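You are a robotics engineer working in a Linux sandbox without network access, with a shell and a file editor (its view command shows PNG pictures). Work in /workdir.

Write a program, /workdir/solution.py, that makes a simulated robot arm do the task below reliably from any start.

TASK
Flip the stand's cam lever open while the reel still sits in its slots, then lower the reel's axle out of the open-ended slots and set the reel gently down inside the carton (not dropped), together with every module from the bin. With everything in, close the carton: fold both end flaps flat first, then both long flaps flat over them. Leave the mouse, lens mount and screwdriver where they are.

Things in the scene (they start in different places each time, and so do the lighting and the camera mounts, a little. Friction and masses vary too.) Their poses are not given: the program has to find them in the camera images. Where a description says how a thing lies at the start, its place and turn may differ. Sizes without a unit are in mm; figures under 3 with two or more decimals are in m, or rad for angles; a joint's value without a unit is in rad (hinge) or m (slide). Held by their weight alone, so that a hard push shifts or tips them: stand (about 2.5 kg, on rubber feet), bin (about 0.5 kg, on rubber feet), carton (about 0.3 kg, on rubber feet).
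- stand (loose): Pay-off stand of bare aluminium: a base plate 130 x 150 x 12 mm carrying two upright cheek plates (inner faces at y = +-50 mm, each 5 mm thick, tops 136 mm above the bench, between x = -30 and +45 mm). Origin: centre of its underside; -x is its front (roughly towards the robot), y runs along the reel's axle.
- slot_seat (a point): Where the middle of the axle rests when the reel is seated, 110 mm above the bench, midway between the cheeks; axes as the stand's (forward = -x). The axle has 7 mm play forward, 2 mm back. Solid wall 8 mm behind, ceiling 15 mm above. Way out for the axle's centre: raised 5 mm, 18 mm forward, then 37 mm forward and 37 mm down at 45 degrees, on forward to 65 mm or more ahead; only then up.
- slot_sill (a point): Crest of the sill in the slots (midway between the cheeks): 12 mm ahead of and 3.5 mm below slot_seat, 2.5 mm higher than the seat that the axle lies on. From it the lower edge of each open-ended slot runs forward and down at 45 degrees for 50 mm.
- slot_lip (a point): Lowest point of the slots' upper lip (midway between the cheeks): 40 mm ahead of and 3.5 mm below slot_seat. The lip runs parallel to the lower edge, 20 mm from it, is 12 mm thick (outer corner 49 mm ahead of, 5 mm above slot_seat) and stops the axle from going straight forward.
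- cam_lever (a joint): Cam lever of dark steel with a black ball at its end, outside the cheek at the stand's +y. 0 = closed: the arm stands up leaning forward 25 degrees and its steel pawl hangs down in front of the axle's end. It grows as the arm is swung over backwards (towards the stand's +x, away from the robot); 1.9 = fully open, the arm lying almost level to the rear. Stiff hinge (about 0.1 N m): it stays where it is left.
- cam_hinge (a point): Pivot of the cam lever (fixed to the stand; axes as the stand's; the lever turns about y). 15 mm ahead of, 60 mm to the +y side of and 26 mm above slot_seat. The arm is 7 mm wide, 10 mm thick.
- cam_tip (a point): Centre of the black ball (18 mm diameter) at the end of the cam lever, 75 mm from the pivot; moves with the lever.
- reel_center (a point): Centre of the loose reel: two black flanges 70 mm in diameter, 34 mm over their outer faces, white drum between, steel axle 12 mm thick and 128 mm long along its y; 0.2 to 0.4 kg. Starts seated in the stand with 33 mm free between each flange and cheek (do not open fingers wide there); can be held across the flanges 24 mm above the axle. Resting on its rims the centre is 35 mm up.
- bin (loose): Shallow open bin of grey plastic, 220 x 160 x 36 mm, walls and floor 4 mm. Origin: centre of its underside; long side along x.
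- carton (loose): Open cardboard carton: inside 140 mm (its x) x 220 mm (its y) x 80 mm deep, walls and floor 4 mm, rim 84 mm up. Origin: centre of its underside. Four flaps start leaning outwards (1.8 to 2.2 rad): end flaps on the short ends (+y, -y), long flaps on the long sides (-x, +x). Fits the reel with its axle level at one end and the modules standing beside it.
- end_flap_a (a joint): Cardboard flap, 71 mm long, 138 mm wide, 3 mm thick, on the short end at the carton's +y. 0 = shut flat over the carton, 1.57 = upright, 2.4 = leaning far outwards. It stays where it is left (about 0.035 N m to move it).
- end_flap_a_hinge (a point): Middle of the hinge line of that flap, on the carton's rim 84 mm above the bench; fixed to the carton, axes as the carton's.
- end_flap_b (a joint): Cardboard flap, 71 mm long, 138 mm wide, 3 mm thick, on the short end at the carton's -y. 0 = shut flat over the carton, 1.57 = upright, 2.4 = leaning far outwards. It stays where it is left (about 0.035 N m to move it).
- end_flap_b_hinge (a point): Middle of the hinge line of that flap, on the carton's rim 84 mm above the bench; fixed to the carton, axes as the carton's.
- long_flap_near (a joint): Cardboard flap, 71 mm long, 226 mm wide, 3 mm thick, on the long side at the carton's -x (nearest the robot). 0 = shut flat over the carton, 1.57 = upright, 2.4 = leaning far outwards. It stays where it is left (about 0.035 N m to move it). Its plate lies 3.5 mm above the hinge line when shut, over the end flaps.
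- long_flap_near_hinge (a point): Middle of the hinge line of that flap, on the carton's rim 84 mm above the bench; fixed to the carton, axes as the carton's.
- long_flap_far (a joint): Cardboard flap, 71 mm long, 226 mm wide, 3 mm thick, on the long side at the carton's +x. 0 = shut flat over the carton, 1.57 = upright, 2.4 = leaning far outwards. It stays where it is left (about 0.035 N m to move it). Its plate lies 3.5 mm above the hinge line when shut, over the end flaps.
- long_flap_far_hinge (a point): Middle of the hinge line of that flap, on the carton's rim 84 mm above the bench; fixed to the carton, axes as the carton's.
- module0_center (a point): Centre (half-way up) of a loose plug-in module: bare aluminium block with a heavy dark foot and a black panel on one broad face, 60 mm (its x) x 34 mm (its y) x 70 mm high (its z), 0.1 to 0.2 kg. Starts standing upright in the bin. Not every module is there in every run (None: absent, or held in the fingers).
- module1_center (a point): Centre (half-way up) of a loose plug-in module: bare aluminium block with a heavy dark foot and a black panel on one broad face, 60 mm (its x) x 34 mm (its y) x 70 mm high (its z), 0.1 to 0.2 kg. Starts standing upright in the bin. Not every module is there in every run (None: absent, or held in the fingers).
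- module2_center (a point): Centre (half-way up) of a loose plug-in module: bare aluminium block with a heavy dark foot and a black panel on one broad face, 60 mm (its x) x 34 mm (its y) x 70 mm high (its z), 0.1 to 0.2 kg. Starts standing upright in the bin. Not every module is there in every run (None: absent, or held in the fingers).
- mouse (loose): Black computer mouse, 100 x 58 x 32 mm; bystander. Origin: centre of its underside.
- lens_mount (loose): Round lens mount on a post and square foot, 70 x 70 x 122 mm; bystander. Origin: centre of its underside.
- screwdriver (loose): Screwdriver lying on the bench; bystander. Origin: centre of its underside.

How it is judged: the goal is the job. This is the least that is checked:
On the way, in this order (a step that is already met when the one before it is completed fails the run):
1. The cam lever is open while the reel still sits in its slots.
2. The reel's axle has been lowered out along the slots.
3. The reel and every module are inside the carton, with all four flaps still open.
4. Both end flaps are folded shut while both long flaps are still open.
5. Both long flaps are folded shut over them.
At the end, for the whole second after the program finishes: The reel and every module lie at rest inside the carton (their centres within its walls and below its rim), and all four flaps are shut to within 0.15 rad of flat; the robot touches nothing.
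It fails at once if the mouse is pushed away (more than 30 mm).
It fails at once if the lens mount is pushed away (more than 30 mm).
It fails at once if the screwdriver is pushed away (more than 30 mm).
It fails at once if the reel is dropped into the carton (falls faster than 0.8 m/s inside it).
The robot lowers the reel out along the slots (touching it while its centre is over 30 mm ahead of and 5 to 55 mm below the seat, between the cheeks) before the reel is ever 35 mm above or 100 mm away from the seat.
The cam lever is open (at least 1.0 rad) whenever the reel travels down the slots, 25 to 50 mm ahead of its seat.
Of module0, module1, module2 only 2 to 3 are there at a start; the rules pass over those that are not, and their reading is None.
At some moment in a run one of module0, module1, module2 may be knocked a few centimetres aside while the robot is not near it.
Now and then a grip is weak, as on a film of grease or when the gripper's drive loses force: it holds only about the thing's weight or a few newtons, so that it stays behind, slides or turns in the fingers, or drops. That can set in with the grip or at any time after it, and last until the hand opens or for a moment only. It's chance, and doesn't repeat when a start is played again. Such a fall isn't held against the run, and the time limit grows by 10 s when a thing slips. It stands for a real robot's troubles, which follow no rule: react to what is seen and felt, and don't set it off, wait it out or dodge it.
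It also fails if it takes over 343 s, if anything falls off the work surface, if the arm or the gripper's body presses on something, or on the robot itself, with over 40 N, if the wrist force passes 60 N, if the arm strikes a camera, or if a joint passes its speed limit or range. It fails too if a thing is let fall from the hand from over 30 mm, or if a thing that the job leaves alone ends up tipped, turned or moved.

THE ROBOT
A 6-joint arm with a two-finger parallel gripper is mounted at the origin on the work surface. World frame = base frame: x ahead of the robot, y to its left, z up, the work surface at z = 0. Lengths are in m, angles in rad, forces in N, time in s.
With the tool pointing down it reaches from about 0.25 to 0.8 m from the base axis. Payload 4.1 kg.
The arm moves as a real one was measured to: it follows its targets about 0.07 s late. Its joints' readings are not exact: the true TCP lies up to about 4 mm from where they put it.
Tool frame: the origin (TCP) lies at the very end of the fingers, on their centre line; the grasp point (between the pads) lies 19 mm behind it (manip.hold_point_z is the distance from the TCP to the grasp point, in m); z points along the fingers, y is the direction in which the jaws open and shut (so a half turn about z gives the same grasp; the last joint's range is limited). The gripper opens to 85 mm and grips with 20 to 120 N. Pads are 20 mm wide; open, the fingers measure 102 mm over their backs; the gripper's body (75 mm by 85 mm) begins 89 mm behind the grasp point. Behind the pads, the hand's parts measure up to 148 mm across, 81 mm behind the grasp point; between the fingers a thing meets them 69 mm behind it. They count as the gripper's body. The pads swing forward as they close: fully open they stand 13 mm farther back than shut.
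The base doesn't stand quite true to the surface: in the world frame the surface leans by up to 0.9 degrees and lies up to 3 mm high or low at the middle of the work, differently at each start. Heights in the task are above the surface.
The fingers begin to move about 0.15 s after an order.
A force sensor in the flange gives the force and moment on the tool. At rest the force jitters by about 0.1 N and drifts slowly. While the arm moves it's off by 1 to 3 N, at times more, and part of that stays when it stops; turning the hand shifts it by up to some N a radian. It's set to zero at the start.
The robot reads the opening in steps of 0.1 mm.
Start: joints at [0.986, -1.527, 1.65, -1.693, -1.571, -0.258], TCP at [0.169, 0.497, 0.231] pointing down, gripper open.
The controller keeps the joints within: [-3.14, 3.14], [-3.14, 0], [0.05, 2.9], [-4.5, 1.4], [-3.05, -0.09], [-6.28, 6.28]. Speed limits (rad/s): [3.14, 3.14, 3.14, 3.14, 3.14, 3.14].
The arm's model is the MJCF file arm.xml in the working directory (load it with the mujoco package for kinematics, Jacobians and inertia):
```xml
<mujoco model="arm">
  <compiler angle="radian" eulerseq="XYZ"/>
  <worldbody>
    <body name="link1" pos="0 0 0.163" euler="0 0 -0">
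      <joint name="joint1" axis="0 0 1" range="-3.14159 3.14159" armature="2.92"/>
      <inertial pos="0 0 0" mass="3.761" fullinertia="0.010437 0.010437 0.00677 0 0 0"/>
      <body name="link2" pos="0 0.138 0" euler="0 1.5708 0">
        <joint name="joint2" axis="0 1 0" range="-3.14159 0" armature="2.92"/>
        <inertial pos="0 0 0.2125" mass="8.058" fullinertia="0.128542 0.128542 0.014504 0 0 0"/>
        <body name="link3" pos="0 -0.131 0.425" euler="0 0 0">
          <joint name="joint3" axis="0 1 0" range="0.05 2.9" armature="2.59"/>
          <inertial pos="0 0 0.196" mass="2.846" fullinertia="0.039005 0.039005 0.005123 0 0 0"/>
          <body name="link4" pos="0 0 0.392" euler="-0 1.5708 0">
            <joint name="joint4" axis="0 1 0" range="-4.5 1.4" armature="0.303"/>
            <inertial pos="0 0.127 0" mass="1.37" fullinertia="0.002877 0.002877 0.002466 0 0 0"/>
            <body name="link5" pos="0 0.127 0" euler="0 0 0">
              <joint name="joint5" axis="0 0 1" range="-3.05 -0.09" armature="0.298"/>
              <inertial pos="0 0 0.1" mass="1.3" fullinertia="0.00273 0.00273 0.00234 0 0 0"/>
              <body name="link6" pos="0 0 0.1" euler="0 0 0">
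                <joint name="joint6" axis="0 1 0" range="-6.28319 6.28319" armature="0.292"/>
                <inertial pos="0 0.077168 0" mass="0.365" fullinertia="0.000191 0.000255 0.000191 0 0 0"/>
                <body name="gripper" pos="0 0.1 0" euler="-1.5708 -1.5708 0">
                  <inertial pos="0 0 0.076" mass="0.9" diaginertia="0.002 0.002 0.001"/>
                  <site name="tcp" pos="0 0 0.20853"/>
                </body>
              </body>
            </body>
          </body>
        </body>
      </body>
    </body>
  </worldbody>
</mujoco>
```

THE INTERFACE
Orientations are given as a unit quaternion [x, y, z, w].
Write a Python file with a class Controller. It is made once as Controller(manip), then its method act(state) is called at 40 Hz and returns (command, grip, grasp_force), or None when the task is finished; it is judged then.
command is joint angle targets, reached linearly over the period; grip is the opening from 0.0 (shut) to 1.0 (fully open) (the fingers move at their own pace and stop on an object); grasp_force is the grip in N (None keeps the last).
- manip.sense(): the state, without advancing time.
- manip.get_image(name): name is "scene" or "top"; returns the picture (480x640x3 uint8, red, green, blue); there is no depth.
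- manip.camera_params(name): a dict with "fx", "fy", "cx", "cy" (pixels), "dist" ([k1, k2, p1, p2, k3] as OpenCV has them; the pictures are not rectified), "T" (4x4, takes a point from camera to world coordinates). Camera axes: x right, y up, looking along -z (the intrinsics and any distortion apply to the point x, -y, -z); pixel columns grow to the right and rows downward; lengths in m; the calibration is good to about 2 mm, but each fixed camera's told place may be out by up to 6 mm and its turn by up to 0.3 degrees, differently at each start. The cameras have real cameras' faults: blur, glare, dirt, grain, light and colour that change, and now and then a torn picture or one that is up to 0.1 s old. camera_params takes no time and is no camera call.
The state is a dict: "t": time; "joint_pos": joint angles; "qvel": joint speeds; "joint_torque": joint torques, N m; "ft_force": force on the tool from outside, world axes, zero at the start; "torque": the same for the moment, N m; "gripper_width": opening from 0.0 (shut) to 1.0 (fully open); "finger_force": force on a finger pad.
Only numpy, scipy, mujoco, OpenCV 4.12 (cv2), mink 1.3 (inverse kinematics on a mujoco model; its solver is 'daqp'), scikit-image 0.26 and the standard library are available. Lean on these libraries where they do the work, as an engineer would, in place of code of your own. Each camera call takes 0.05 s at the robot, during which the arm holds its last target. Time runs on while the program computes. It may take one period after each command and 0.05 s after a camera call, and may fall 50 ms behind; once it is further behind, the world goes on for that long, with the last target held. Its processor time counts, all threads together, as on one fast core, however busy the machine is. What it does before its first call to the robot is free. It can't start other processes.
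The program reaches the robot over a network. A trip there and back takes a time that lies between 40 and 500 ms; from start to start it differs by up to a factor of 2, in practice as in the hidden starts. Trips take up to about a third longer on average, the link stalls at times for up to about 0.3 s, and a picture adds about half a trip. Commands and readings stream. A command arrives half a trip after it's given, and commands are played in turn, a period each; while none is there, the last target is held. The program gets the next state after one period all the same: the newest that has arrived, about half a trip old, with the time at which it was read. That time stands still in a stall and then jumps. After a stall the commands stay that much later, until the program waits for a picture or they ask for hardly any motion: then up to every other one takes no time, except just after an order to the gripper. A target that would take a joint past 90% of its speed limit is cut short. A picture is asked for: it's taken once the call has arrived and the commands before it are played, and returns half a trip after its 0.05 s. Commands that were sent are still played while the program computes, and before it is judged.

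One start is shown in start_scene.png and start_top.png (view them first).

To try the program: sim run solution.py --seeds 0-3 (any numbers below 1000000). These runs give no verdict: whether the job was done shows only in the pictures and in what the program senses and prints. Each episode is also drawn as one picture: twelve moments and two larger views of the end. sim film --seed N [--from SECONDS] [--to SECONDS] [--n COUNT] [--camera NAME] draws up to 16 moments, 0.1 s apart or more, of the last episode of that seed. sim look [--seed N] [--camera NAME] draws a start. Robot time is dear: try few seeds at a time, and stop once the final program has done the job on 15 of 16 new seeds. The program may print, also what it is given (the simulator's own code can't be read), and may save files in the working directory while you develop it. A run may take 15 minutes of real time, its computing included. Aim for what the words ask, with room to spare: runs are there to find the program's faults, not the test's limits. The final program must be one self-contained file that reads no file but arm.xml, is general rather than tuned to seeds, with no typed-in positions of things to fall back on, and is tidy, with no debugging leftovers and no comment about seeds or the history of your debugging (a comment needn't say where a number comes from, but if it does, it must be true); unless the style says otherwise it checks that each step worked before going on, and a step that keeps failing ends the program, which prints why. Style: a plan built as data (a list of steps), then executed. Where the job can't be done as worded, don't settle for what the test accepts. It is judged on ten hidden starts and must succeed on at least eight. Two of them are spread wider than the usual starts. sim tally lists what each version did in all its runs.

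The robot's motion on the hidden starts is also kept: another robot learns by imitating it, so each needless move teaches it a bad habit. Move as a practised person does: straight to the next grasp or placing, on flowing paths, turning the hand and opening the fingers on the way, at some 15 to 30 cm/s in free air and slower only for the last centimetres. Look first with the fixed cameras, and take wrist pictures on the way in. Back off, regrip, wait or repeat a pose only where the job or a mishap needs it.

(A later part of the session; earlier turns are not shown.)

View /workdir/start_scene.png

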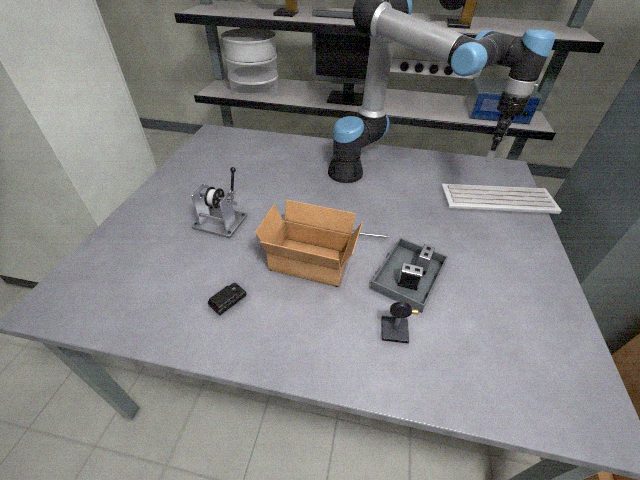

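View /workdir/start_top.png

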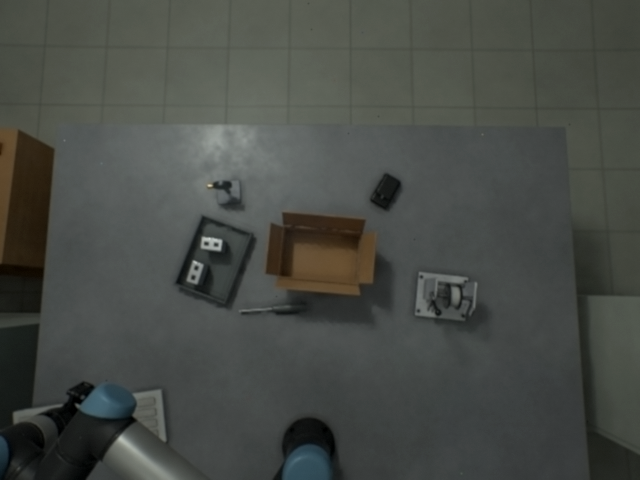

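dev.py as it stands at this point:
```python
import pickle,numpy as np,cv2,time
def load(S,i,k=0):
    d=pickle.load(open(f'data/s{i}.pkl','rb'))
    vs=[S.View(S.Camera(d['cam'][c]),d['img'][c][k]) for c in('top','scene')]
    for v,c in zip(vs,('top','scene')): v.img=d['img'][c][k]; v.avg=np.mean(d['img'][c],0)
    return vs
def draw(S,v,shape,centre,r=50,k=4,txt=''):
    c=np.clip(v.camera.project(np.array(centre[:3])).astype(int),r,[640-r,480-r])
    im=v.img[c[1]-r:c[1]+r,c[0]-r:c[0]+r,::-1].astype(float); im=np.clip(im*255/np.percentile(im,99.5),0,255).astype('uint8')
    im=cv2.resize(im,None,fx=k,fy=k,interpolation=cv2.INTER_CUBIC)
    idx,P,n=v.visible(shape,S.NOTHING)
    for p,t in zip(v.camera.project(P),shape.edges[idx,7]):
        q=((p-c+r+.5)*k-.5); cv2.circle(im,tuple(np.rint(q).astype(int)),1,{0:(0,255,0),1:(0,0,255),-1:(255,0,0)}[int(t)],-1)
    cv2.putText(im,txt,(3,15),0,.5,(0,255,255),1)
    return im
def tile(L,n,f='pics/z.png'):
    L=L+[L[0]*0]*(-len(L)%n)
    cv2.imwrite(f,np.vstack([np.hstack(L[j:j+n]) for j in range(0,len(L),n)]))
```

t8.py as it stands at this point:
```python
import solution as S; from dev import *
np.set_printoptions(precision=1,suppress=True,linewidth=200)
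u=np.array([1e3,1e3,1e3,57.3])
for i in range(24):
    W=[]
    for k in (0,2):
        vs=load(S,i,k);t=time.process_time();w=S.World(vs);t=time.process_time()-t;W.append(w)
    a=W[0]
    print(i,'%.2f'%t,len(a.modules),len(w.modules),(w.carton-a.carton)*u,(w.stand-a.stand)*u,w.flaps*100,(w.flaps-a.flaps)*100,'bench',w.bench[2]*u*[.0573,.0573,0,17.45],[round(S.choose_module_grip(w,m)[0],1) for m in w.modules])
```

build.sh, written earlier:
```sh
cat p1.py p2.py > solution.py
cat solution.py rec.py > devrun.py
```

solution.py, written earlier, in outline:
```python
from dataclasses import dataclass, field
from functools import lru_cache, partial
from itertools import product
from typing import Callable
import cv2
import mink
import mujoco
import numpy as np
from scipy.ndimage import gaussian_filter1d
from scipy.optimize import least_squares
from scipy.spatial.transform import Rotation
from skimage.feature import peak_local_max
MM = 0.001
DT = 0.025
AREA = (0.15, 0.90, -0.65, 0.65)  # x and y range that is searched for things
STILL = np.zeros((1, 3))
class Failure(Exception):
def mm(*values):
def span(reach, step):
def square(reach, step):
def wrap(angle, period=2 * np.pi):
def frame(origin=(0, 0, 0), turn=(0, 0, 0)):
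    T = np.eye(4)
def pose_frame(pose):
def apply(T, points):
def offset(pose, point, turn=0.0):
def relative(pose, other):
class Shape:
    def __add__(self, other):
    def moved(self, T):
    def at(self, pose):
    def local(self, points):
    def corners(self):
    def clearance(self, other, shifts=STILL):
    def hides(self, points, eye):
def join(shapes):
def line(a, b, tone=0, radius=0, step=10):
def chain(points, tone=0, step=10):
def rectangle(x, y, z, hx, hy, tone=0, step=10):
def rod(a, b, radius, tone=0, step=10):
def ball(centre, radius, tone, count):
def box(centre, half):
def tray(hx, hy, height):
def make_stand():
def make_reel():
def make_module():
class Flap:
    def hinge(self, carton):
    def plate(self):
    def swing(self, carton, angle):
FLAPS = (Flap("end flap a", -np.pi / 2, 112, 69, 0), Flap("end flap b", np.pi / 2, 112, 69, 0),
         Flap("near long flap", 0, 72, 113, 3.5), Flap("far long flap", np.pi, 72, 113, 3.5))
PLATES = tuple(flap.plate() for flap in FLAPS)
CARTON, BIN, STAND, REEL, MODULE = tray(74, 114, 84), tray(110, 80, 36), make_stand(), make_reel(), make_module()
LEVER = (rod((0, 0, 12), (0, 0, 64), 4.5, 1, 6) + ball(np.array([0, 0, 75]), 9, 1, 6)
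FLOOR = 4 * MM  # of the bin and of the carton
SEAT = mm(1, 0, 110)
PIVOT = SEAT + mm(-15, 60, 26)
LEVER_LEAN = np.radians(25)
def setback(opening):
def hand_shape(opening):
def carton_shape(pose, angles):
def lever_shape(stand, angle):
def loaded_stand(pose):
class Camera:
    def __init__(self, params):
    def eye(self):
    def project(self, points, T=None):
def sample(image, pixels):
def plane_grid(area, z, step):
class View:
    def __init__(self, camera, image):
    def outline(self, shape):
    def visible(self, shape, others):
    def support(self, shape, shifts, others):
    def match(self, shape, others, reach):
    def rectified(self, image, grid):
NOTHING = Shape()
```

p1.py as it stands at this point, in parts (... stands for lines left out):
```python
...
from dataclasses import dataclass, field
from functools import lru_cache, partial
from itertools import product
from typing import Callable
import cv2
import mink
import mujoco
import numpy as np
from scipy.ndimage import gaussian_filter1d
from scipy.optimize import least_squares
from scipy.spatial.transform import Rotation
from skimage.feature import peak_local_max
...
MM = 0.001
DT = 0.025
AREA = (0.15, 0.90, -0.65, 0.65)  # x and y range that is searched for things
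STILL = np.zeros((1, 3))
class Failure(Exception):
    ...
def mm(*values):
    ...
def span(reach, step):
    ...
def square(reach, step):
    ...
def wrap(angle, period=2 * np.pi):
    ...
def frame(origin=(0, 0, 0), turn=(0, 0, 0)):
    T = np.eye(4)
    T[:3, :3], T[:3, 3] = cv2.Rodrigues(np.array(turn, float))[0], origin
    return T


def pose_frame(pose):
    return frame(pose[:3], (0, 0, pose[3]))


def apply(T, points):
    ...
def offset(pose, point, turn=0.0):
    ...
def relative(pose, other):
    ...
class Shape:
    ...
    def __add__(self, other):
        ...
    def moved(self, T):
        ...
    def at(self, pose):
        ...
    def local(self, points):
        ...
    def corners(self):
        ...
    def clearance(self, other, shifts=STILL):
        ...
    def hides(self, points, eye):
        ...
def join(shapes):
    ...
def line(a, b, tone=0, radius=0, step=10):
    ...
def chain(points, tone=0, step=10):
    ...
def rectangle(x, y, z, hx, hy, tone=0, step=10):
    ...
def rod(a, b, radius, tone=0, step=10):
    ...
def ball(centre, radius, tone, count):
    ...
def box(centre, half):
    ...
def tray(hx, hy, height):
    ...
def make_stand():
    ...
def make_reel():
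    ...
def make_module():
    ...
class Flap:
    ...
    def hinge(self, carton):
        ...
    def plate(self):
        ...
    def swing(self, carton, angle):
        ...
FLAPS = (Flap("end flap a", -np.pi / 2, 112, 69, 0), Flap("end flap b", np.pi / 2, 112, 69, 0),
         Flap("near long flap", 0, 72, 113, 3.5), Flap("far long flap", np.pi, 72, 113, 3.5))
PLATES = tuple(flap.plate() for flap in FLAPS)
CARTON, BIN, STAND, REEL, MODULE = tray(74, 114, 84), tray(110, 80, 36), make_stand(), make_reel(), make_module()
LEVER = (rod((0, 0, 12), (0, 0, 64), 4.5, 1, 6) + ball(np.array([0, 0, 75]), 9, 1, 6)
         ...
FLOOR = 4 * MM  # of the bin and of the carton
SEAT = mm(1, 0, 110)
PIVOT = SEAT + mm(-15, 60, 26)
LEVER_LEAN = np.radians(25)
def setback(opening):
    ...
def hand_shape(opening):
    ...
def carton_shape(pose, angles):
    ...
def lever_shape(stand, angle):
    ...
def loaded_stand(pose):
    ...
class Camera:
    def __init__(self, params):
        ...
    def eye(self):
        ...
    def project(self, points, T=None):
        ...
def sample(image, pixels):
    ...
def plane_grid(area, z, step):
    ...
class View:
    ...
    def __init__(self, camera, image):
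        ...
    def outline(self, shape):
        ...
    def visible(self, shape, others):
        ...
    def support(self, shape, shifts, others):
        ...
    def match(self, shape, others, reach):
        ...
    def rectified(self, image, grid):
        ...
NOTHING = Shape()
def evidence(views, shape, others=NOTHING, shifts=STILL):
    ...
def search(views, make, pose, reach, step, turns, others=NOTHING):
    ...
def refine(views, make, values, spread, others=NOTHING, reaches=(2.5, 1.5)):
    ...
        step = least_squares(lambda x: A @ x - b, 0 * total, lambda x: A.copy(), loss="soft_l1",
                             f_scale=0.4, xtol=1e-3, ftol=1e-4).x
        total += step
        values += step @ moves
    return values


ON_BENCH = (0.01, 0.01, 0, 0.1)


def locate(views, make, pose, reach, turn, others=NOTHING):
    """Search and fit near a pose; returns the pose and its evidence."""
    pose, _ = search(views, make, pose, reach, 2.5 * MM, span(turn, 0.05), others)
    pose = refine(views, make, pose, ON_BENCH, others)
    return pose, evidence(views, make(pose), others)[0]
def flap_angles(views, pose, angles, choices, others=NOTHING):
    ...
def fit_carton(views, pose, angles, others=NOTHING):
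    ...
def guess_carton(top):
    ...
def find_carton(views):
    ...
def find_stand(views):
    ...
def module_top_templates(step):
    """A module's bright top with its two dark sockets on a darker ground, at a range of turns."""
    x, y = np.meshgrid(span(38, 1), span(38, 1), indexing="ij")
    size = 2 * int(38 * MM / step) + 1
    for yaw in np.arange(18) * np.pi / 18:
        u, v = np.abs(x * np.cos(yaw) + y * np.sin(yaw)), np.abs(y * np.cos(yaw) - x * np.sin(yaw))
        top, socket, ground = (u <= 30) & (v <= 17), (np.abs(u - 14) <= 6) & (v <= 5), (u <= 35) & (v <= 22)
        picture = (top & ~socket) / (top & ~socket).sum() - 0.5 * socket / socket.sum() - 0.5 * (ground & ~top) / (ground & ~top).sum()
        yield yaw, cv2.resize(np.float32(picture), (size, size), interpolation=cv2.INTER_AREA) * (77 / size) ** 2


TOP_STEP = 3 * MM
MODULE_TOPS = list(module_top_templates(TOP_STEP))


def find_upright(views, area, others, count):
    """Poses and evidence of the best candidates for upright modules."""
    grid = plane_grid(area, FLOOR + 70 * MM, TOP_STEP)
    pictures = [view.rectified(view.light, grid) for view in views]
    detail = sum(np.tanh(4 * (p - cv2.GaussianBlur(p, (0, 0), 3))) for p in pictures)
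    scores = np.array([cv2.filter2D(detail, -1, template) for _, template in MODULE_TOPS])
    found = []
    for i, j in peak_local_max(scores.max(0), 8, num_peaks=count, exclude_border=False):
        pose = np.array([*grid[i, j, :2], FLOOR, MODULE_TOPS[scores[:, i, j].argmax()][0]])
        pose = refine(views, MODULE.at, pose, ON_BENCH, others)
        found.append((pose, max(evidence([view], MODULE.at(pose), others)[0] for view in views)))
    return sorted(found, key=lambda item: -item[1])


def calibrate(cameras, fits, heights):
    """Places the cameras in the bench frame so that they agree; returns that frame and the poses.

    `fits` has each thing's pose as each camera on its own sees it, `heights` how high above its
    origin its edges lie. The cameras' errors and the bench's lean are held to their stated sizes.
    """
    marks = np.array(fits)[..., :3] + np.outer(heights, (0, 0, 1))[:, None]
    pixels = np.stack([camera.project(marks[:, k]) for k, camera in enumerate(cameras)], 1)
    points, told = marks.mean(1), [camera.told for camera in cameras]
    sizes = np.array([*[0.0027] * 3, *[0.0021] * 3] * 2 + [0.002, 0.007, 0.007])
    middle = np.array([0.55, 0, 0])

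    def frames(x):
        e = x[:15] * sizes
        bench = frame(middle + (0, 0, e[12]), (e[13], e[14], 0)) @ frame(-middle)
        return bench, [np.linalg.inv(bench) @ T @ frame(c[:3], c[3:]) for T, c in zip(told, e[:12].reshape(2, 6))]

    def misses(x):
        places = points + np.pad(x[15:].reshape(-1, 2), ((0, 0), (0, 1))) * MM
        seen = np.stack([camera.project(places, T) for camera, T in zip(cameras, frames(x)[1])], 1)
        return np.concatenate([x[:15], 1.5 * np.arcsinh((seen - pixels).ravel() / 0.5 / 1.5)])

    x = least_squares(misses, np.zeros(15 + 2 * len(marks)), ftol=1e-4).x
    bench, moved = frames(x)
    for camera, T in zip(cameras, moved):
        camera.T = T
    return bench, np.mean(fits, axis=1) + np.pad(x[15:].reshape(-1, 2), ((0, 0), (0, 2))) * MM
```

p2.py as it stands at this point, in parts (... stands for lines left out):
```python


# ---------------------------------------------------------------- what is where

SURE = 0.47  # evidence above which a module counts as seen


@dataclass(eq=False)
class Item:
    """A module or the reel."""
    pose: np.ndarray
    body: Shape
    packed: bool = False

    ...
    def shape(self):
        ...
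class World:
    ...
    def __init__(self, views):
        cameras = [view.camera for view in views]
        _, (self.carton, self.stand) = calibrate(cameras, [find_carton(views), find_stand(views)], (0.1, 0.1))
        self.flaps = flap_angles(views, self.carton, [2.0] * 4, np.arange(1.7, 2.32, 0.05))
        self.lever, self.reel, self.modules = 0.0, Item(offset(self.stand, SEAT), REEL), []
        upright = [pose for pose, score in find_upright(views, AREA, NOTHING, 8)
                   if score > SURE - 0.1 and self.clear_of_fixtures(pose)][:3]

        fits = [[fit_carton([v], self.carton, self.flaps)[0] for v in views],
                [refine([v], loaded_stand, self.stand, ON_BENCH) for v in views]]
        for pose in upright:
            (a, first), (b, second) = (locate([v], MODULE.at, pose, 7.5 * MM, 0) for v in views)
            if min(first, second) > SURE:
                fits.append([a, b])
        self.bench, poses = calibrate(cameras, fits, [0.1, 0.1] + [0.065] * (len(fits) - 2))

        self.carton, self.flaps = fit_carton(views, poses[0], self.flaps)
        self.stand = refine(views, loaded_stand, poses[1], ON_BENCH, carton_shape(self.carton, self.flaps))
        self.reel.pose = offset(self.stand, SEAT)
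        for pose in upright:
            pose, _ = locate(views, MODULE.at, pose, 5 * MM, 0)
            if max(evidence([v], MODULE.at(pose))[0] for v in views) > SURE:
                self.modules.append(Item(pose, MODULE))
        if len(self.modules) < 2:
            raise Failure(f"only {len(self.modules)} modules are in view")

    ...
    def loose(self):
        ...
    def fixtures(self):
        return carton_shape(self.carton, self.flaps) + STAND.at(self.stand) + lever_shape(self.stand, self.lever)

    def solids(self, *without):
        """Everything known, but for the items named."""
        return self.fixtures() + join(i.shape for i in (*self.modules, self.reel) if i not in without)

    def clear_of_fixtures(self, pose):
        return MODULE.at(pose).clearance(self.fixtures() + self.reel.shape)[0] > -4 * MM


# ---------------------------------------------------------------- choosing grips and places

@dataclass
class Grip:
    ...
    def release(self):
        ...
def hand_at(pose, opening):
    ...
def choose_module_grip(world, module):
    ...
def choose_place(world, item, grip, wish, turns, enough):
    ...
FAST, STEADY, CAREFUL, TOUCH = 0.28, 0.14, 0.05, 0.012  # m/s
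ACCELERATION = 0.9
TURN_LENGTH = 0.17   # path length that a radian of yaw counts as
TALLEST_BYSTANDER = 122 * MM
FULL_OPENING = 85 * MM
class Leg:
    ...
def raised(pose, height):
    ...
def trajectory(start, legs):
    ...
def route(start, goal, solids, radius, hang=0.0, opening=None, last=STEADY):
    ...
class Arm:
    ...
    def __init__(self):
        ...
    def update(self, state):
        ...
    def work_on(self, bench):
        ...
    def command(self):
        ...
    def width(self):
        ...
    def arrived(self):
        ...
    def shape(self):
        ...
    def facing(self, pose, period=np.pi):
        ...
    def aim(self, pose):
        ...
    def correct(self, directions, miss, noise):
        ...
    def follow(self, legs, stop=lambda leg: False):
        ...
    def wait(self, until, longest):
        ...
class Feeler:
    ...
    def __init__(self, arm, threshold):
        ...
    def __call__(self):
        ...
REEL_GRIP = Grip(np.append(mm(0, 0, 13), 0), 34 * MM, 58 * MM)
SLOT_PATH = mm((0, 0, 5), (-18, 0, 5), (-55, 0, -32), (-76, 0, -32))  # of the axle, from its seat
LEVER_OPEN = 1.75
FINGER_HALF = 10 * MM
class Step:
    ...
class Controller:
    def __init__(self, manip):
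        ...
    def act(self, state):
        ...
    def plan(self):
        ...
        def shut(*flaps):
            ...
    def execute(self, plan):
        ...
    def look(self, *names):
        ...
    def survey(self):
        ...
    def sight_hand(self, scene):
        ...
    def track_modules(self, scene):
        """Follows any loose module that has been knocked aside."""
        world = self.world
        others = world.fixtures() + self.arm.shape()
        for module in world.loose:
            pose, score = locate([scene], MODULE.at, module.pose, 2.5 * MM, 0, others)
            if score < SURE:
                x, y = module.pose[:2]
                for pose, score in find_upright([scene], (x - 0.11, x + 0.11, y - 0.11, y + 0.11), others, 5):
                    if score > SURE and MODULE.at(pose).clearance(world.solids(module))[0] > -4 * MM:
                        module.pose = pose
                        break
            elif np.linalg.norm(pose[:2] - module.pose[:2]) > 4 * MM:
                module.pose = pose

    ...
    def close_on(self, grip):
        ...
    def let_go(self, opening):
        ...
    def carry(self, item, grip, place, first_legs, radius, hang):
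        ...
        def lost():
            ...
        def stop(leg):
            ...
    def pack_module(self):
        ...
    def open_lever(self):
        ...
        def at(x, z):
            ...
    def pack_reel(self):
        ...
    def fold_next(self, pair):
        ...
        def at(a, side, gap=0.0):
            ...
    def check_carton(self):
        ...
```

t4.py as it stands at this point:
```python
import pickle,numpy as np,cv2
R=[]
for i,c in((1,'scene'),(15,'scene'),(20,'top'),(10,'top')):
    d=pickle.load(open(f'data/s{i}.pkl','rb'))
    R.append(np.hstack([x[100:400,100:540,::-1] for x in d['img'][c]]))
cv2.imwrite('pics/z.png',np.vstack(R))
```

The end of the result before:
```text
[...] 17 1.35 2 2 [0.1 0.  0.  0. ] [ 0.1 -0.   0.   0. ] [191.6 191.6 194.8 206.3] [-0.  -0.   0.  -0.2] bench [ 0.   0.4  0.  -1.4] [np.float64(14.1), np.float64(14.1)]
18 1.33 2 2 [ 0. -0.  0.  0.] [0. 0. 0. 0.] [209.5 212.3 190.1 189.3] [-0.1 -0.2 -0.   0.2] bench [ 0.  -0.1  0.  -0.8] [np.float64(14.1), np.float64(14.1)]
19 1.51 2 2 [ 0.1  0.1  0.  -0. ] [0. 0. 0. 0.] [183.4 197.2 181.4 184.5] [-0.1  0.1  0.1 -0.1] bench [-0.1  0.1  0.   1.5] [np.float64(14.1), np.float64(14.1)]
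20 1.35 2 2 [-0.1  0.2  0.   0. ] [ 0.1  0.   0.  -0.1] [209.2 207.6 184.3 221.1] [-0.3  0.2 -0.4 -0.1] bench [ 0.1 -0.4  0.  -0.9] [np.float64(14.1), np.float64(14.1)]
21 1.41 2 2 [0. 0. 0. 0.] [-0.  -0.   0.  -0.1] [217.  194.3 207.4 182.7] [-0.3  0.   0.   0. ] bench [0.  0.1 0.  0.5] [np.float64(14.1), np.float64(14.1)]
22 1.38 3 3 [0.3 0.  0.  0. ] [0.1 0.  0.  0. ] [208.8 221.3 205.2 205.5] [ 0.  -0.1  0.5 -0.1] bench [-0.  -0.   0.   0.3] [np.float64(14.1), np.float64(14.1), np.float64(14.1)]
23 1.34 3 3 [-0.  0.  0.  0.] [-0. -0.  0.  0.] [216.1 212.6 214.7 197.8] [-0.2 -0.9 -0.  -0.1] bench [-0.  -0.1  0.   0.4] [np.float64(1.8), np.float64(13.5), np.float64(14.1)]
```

```bash
cd /workdir; cat > t9.py <<'E'
import solution as S; from dev import *
from solution import *
np.set_printoptions(precision=3,suppress=True,linewidth=200)
vs=load(S,17)
_, (c,s) = calibrate([v.camera for v in vs], [find_carton(vs), find_stand(vs)], (0.1, 0.1))
for p,sc in find_upright(vs,AREA,NOTHING,8): print(p,sc,[locate([v],MODULE.at,p,.0075,0) for v in vs])
import cProfile,pstats
vs=load(S,3)
cProfile.run('World(vs)','/tmp/p');pstats.Stats('/tmp/p').sort_stats('cumtime').print_stats(28)
E
export OMP_NUM_THREADS=1 OPENBLAS_NUM_THREADS=1; python t9.py | cut -c1-170
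```

```text
[ 0.374 -0.433  0.004  1.412] 0.6910674807597135 [(array([ 0.374, -0.433,  0.004,  1.414]), np.float64(0.6898737010847683)), (array([ 0.384, -0.433,  0.004,  1.408]), np.
[ 0.495 -0.46   0.004  1.169] 0.6525623957382485 [(array([ 0.494, -0.461,  0.004,  1.179]), np.float64(0.6566544132294191)), (array([ 0.505, -0.459,  0.004,  1.181]), np.
[ 0.442 -0.437  0.004  1.077] 0.3424960995067195 [(array([ 0.434, -0.433,  0.004,  1.089]), np.float64(0.659528875392254)), (array([ 0.446, -0.432,  0.004,  1.085]), np.f
[0.405 0.212 0.004 0.028] 0.23101471847310562 [(array([ 0.405,  0.212,  0.004, -0.026]), np.float64(0.19861645025866198)), (array([0.414, 0.212, 0.004, 0.079]), np.float6
[0.161 0.646 0.004 1.649] 0.20949262854442788 [(array([0.153, 0.644, 0.004, 1.58 ]), np.float64(0.12756695928362996)), (array([0.163, 0.64 , 0.004, 1.686]), np.float64(0.
[0.441 0.174 0.004 1.654] 0.2087360827182694 [(array([0.441, 0.186, 0.004, 1.628]), np.float64(0.2892040698005789)), (array([0.433, 0.175, 0.004, 1.722]), np.float64(0.16
[ 0.572 -0.428  0.004  1.258] 0.1875296699494838 [(array([ 0.572, -0.437,  0.004,  1.233]), np.float64(0.15900836331464668)), (array([ 0.571, -0.429,  0.004,  1.172]), np
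[0.2   0.34  0.004 2.985] 0.09533683719173362 [(array([0.2  , 0.346, 0.004, 2.961]), np.float64(-0.026016683355490806)), (array([0.198, 0.34 , 0.004, 2.981]), np.float64(
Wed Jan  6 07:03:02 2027    /tmp/p

         270006 function calls (269996 primitive calls) in 1.496 seconds

   Ordered by: cumulative time
   List reduced from 413 to 28 due to restriction <28>

   ncalls  tottime  percall  cumtime  percall filename:lineno(function)
        1    0.000    0.000    1.496    1.496 {built-in method builtins.exec}
        1    0.000    0.000    1.496    1.496 <string>:1(<module>)
        1    0.000    0.000    1.496    1.496 /workdir/solution.py:572(__init__)
        1    0.000    0.000    0.593    0.593 /workdir/solution.py:509(find_upright)
       18    0.478    0.027    0.478    0.027 {filter2D}
       24    0.005    0.000    0.368    0.015 /workdir/solution.py:393(refine)
      265    0.002    0.000    0.336    0.001 /workdir/solution.py:379(evidence)
      586    0.001    0.000    0.332    0.001 /workdir/solution.py:381(<genexpr>)
      321    0.041    0.000    0.331    0.001 /workdir/solution.py:344(support)
       21    0.001    0.000    0.290    0.014 /workdir/solution.py:385(search)
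        1    0.001    0.001    0.277    0.277 /workdir/solution.py:472(find_stand)
        1    0.000    0.000    0.234    0.234 /workdir/solution.py:461(find_carton)
      393    0.014    0.000    0.205    0.001 /workdir/solution.py:335(visible)
     1948    0.176    0.000    0.203    0.000 /workdir/solution.py:290(project)
     3857    0.024    0.000    0.200    0.000 /workdir/solution.py:53(frame)
        5    0.000    0.000    0.174    0.035 /workdir/solution.py:439(fit_carton)
      663    0.005    0.000    0.160    0.000 {built-in method builtins.sum}
     3857    0.150    0.000    0.150    0.000 {Rodrigues}
      532    0.004    0.000    0.146    0.000 /workdir/solution.py:224(swing)
        3    0.001    0.000    0.144    0.048 /workdir/solution.py:429(flap_angles)
       98    0.001    0.000    0.133    0.001 /workdir/solution.py:265(carton_shape)
     2332    0.004    0.000    0.130    0.000 /workdir/solution.py:59(pose_frame)
       98    0.000    0.000    0.121    0.001 /workdir/solution.py:129(join)
      490    0.001    0.000    0.117    0.000 /workdir/solution.py:266(<genexpr>)
```

```bash
cd /workdir; python - <<'E'
s=open('p1.py').read()
s=s.replace("    T[:3, :3], T[:3, 3] = cv2.Rodrigues(np.array(turn, float))[0], origin\n","    T[:3, :3], T[:3, 3] = Rotation.from_rotvec(turn).as_matrix(), origin\n")
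s=s.replace("    return frame(pose[:3], (0, 0, pose[3]))","    c, s = np.cos(pose[3]), np.sin(pose[3])\n    return np.array([[c, -s, 0, pose[0]], [s, c, 0, pose[1]], [0, 0, 1, pose[2]], [0, 0, 0, 1]])")
s=s.replace("np.arange(18) * np.pi / 18","np.arange(12) * np.pi / 12").replace("TOP_STEP = 3 * MM","TOP_STEP = 4 * MM")
s=s.replace("cv2.GaussianBlur(p, (0, 0), 3)","cv2.GaussianBlur(p, (0, 0), 2.5)").replace("peak_local_max(scores.max(0), 8,","peak_local_max(scores.max(0), 6,")
a=s.index("def find_upright(");b=s.index("def calibrate(")
s=s[:a]+'''def find_upright(views, area, others, count):
    """Upright modules, the clearest first: for each, its pose and its evidence in every view."""
    grid = plane_grid(area, FLOOR + 70 * MM, TOP_STEP)
    pictures = [view.rectified(view.light, grid) for view in views]
    details = [np.tanh(4 * (p - cv2.GaussianBlur(p, (0, 0), 2.5))) for p in pictures]
    scores = sum(np.array([cv2.dilate(cv2.filter2D(detail, -1, template), None) for _, template in MODULE_TOPS])
                 for detail in details)
    found = []
    for i, j in peak_local_max(cv2.blur(scores.max(0), (3, 3)), 6, num_peaks=count, exclude_border=False):
        guess = np.array([*grid[i, j, :2], FLOOR, MODULE_TOPS[scores[:, i, j].argmax()][0]])
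        fits = [search([view], MODULE.at, guess, 12 * MM, 2 * MM, span(0.12, 0.12), others) for view in views]
        if max(score for _, score in fits) > SURE - 0.12:
            poses = np.array([refine([v], MODULE.at, pose, ON_BENCH, others) for v, (pose, _) in zip(views, fits)])
            seen = np.array([evidence([v], MODULE.at(pose), others)[0] for v, pose in zip(views, poses)])
            if seen.max() > SURE and all(np.linalg.norm((poses - other)[:, :2], axis=1).max() > 25 * MM for other, _ in found):
                found.append((poses, seen))
    return sorted(found, key=lambda item: -item[1].sum())


'''+s[b:]
s=s.replace("ON_BENCH = (0.01, 0.01, 0, 0.1)","ON_BENCH = (0.01, 0.01, 0, 0.1)\nSURE = 0.47  # evidence above which a module counts as seen")
open('p1.py','w').write(s)
s=open('p2.py').read()
s=s.replace("SURE = 0.47  # evidence above which a module counts as seen\n\n\n","")
a=s.index("        upright = [pose for");b=s.index("        if len(self.modules) < 2")
s=s[:a]+'''        upright = [fit for fit in find_upright(views, AREA, NOTHING, 8) if self.has_room(fit[0][0])][:3]

        fits = [[fit_carton([v], self.carton, self.flaps)[0] for v in views],
                [refine([v], loaded_stand, self.stand, ON_BENCH) for v in views]]
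        fits += [poses for poses, seen in upright if seen.min() > SURE - 0.1]
        self.bench, poses = calibrate(cameras, fits, [0.1, 0.1] + [0.065] * (len(fits) - 2))

        self.carton, self.flaps = fit_carton(views, poses[0], self.flaps)
        self.stand = refine(views, loaded_stand, poses[1], ON_BENCH, carton_shape(self.carton, self.flaps))
        self.reel.pose = offset(self.stand, SEAT)
        self.modules = [Item(locate(views, MODULE.at, poses[seen.argmax()], 10 * MM, 0)[0], MODULE)
                        for poses, seen in upright]
'''+s[b:]
s=s.replace('''    def clear_of_fixtures(self, pose):
        return MODULE.at(pose).clearance(self.fixtures() + self.reel.shape)[0] > -4 * MM''','''    def has_room(self, pose, *without):
        """Whether an upright module could stand there."""
        return MODULE.at(pose).clearance(self.solids(*without))[0] > -6 * MM''')
s=s.replace('''for pose, score in find_upright([scene], (x - 0.11, x + 0.11, y - 0.11, y + 0.11), others, 5):
                    if score > SURE and MODULE.at(pose).clearance(world.solids(module))[0] > -4 * MM:''','''for (pose,), _ in find_upright([scene], (x - 0.11, x + 0.11, y - 0.11, y + 0.11), others, 5):
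                    if world.has_room(pose, module):''')
open('p2.py','w').write(s)
E
sh build.sh; export OMP_NUM_THREADS=1 OPENBLAS_NUM_THREADS=1; python t8.py | cut -c1-70
cat > fake.py <<'E'
# kinematic dry run on saved pictures: checks paths for joint speeds and clearances
import solution as S,pickle,numpy as np,sys,time
def run(i,verbose=False):
    d=pickle.load(open(f'data/s{i}.pkl','rb'))
    class M:
        def camera_params(s,n): return d['cam'][n]
        def get_image(s,n): return d['img'][n][0]
    class C(S.Controller):
        def sight_hand(s,v): pass
        def track_modules(s,v): pass
        def open_lever(s):
            try: yield from super().open_lever()
            except S.Failure: pass
            s.world.lever=1.75
        def close_on(s,g): s.hold=g.width; yield from super().close_on(g)
    c=C(M()); c.hold=0; st=dict(d['st']); P=[];vm=0;T=[]
    for k in range(8000):
        t=time.process_time();r=c.act(st);T.append(time.process_time()-t)
        if r is None: break
        vm=max(vm,np.abs(r[0]-st['joint_pos']).max()*40)
        if r[1]>0: c.hold=0
        w=max(r[1],c.hold/.085)
        st=dict(st,t=k/40,joint_pos=r[0],gripper_width=w,finger_force=30.*(c.hold>0))
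        if c.arm.pose is not None: P.append(c.arm.pose)
    w=c.world;u=np.array([1e3,1e3,1e3,57.3]);np.set_printoptions(precision=0,suppress=True,linewidth=200)
    print(i,k/40,'vmax %.2f'%vm,[round(x,2) for x in T if x>.04],*[S.relative(w.carton,m.pose)*u for m in w.modules+[w.reel]],round(w.reel.shape.clearance(w.solids(w.reel))[0]*1e3))
    return np.array(P)
if __name__=='__main__':
    for i in map(int,sys.argv[1:]): P=run(i)
    import cv2
    im=np.full((900,1500,3),255,'uint8')
    for p in P:
        cv2.circle(im,(int(750+p[1]*1400),int(450-p[2]*1400)),1,(0,0,0),-1); cv2.circle(im,(int(750+p[1]*1400),int(1500-p[0]*1400)),1,(255,0,0),-1)
    cv2.imwrite('pics/z.png',im)
E
python fake.py 23 10 21 0 3
```

View /workdir/pics/z.png

```text
0 1.18 3 3 [0.1 0.1 0.  0. ] [-0.1 -0.   0.   0.1] [217.9 203.7 198.  
1 1.12 3 3 [ 0.1 -0.   0.  -0. ] [ 0.2 -0.1  0.  -0.1] [214.3 192.8 20
2 1.10 2 2 [ 1.3  0.1  0.  -0.1] [ 0. -0.  0.  0.] [207.6 195.4 206.5 
3 1.12 2 2 [ 0.  0.  0. -0.] [-0. -0.  0.  0.] [194.9 213.5 218.1 184.
4 1.06 3 3 [-0.1 -0.1  0.  -0. ] [ 0.  0.  0. -0.] [197.6 188.9 187.7 
5 1.10 3 3 [ 0.5 -0.   0.   0.1] [-0.1  0.   0.   0.1] [211.  203.  19
6 1.05 2 2 [-0.  0.  0.  0.] [ 0. -0.  0.  0.] [206.9 211.3 186.9 204.
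7 1.08 3 3 [ 0.2  0.1  0.  -0. ] [ 0.1  0.1  0.  -0.2] [219.  216.9 18
8 1.12 2 2 [ 0.1  0.   0.  -0. ] [ 0.1  0.1  0.  -0. ] [214.1 191.  19
9 1.12 2 2 [0. 0. 0. 0.] [0.2 0.3 0.  0. ] [216.  212.7 187.  192.8] [
10 1.12 2 2 [ 0.1  0.1  0.  -0. ] [0.2 0.  0.  0.1] [219.9 207.  193.5
11 1.23 2 2 [-0.1 -0.1  0.  -0. ] [ 0.  -0.   0.  -0.1] [196.  208.  1
12 1.19 3 3 [-0.  0.  0.  0.] [-0.  -0.1  0.   0. ] [211.4 202.2 214.7
13 1.07 3 3 [ 0.1 -0.1  0.   0. ] [-0.1 -0.   0.   0. ] [208.1 213.7 2
14 1.04 2 2 [-0. -0.  0.  0.] [-0. -0.  0. -0.] [207.1 190.3 186.  214
15 1.08 3 3 [-0.1 -0.3  0.  -0.2] [ 0. -0.  0. -0.] [209.1 205.7 216.8
16 1.06 2 2 [ 0.1 -0.1  0.   0.1] [ 0. -0.  0. -0.] [209.1 180.5 219.7
17 1.08 3 3 [0.  0.1 0.  0. ] [0. 0. 0. 0.] [191.5 191.6 194.6 206.4] 
18 1.03 2 2 [-0. -0.  0. -0.] [-0.  0.  0.  0.] [209.5 212.2 190.1 189
19 1.04 2 2 [0.  0.1 0.  0. ] [-0.  0.  0. -0.] [183.4 197.2 181.5 184
20 1.06 2 2 [-0.1  0.1  0.   0. ] [ 0.1  0.   0.  -0. ] [209.4 207.5 1
21 1.03 2 2 [0. 0. 0. 0.] [-0.  -0.   0.  -0.1] [217.  194.3 207.4 182
22 1.22 3 3 [ 0.3 -0.   0.   0. ] [0.1 0.  0.  0.1] [208.8 221.3 205.3
23 1.26 3 3 [-0. -0.  0.  0.] [-0. -0.  0.  0.] [216.3 212.5 214.7 197
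Done: the carton is packed and shut.
23 46.05 vmax 1.32 [1.14, 0.1, 0.04, 0.28] [-24.  28.   4.  90.] [  0. -44.   4.  90.] [ 44. -44.   4.  90.] [32. 48. 39. 29.] 2
Done: the carton is packed and shut.
10 41.7 vmax 1.38 [1.11, 0.24] [-36. -44.   4.  90.] [ 32. -44.   4.  90.] [  0.  48.  39. -55.] 12
Done: the carton is packed and shut.
21 42.625 vmax 1.49 [1.25, 0.25] [-36. -44.   4.  90.] [ 32. -44.   4.  90.] [ 0. 44. 39. 51.] 12
Done: the carton is packed and shut.
0 45.625 vmax 1.41 [1.47, 0.22] [-44.  44.   4.  90.] [44. 44.  4. 90.] [-0. 44.  4. 90.] [ -0. -48.  39.  56.] 12
Done: the carton is packed and shut.
3 39.075 vmax 1.50 [1.35, 0.05, 0.28] [-36.  44.   4.  90.] [32. 44.  4. 90.] [  0. -48.  39.  54.] 12
```

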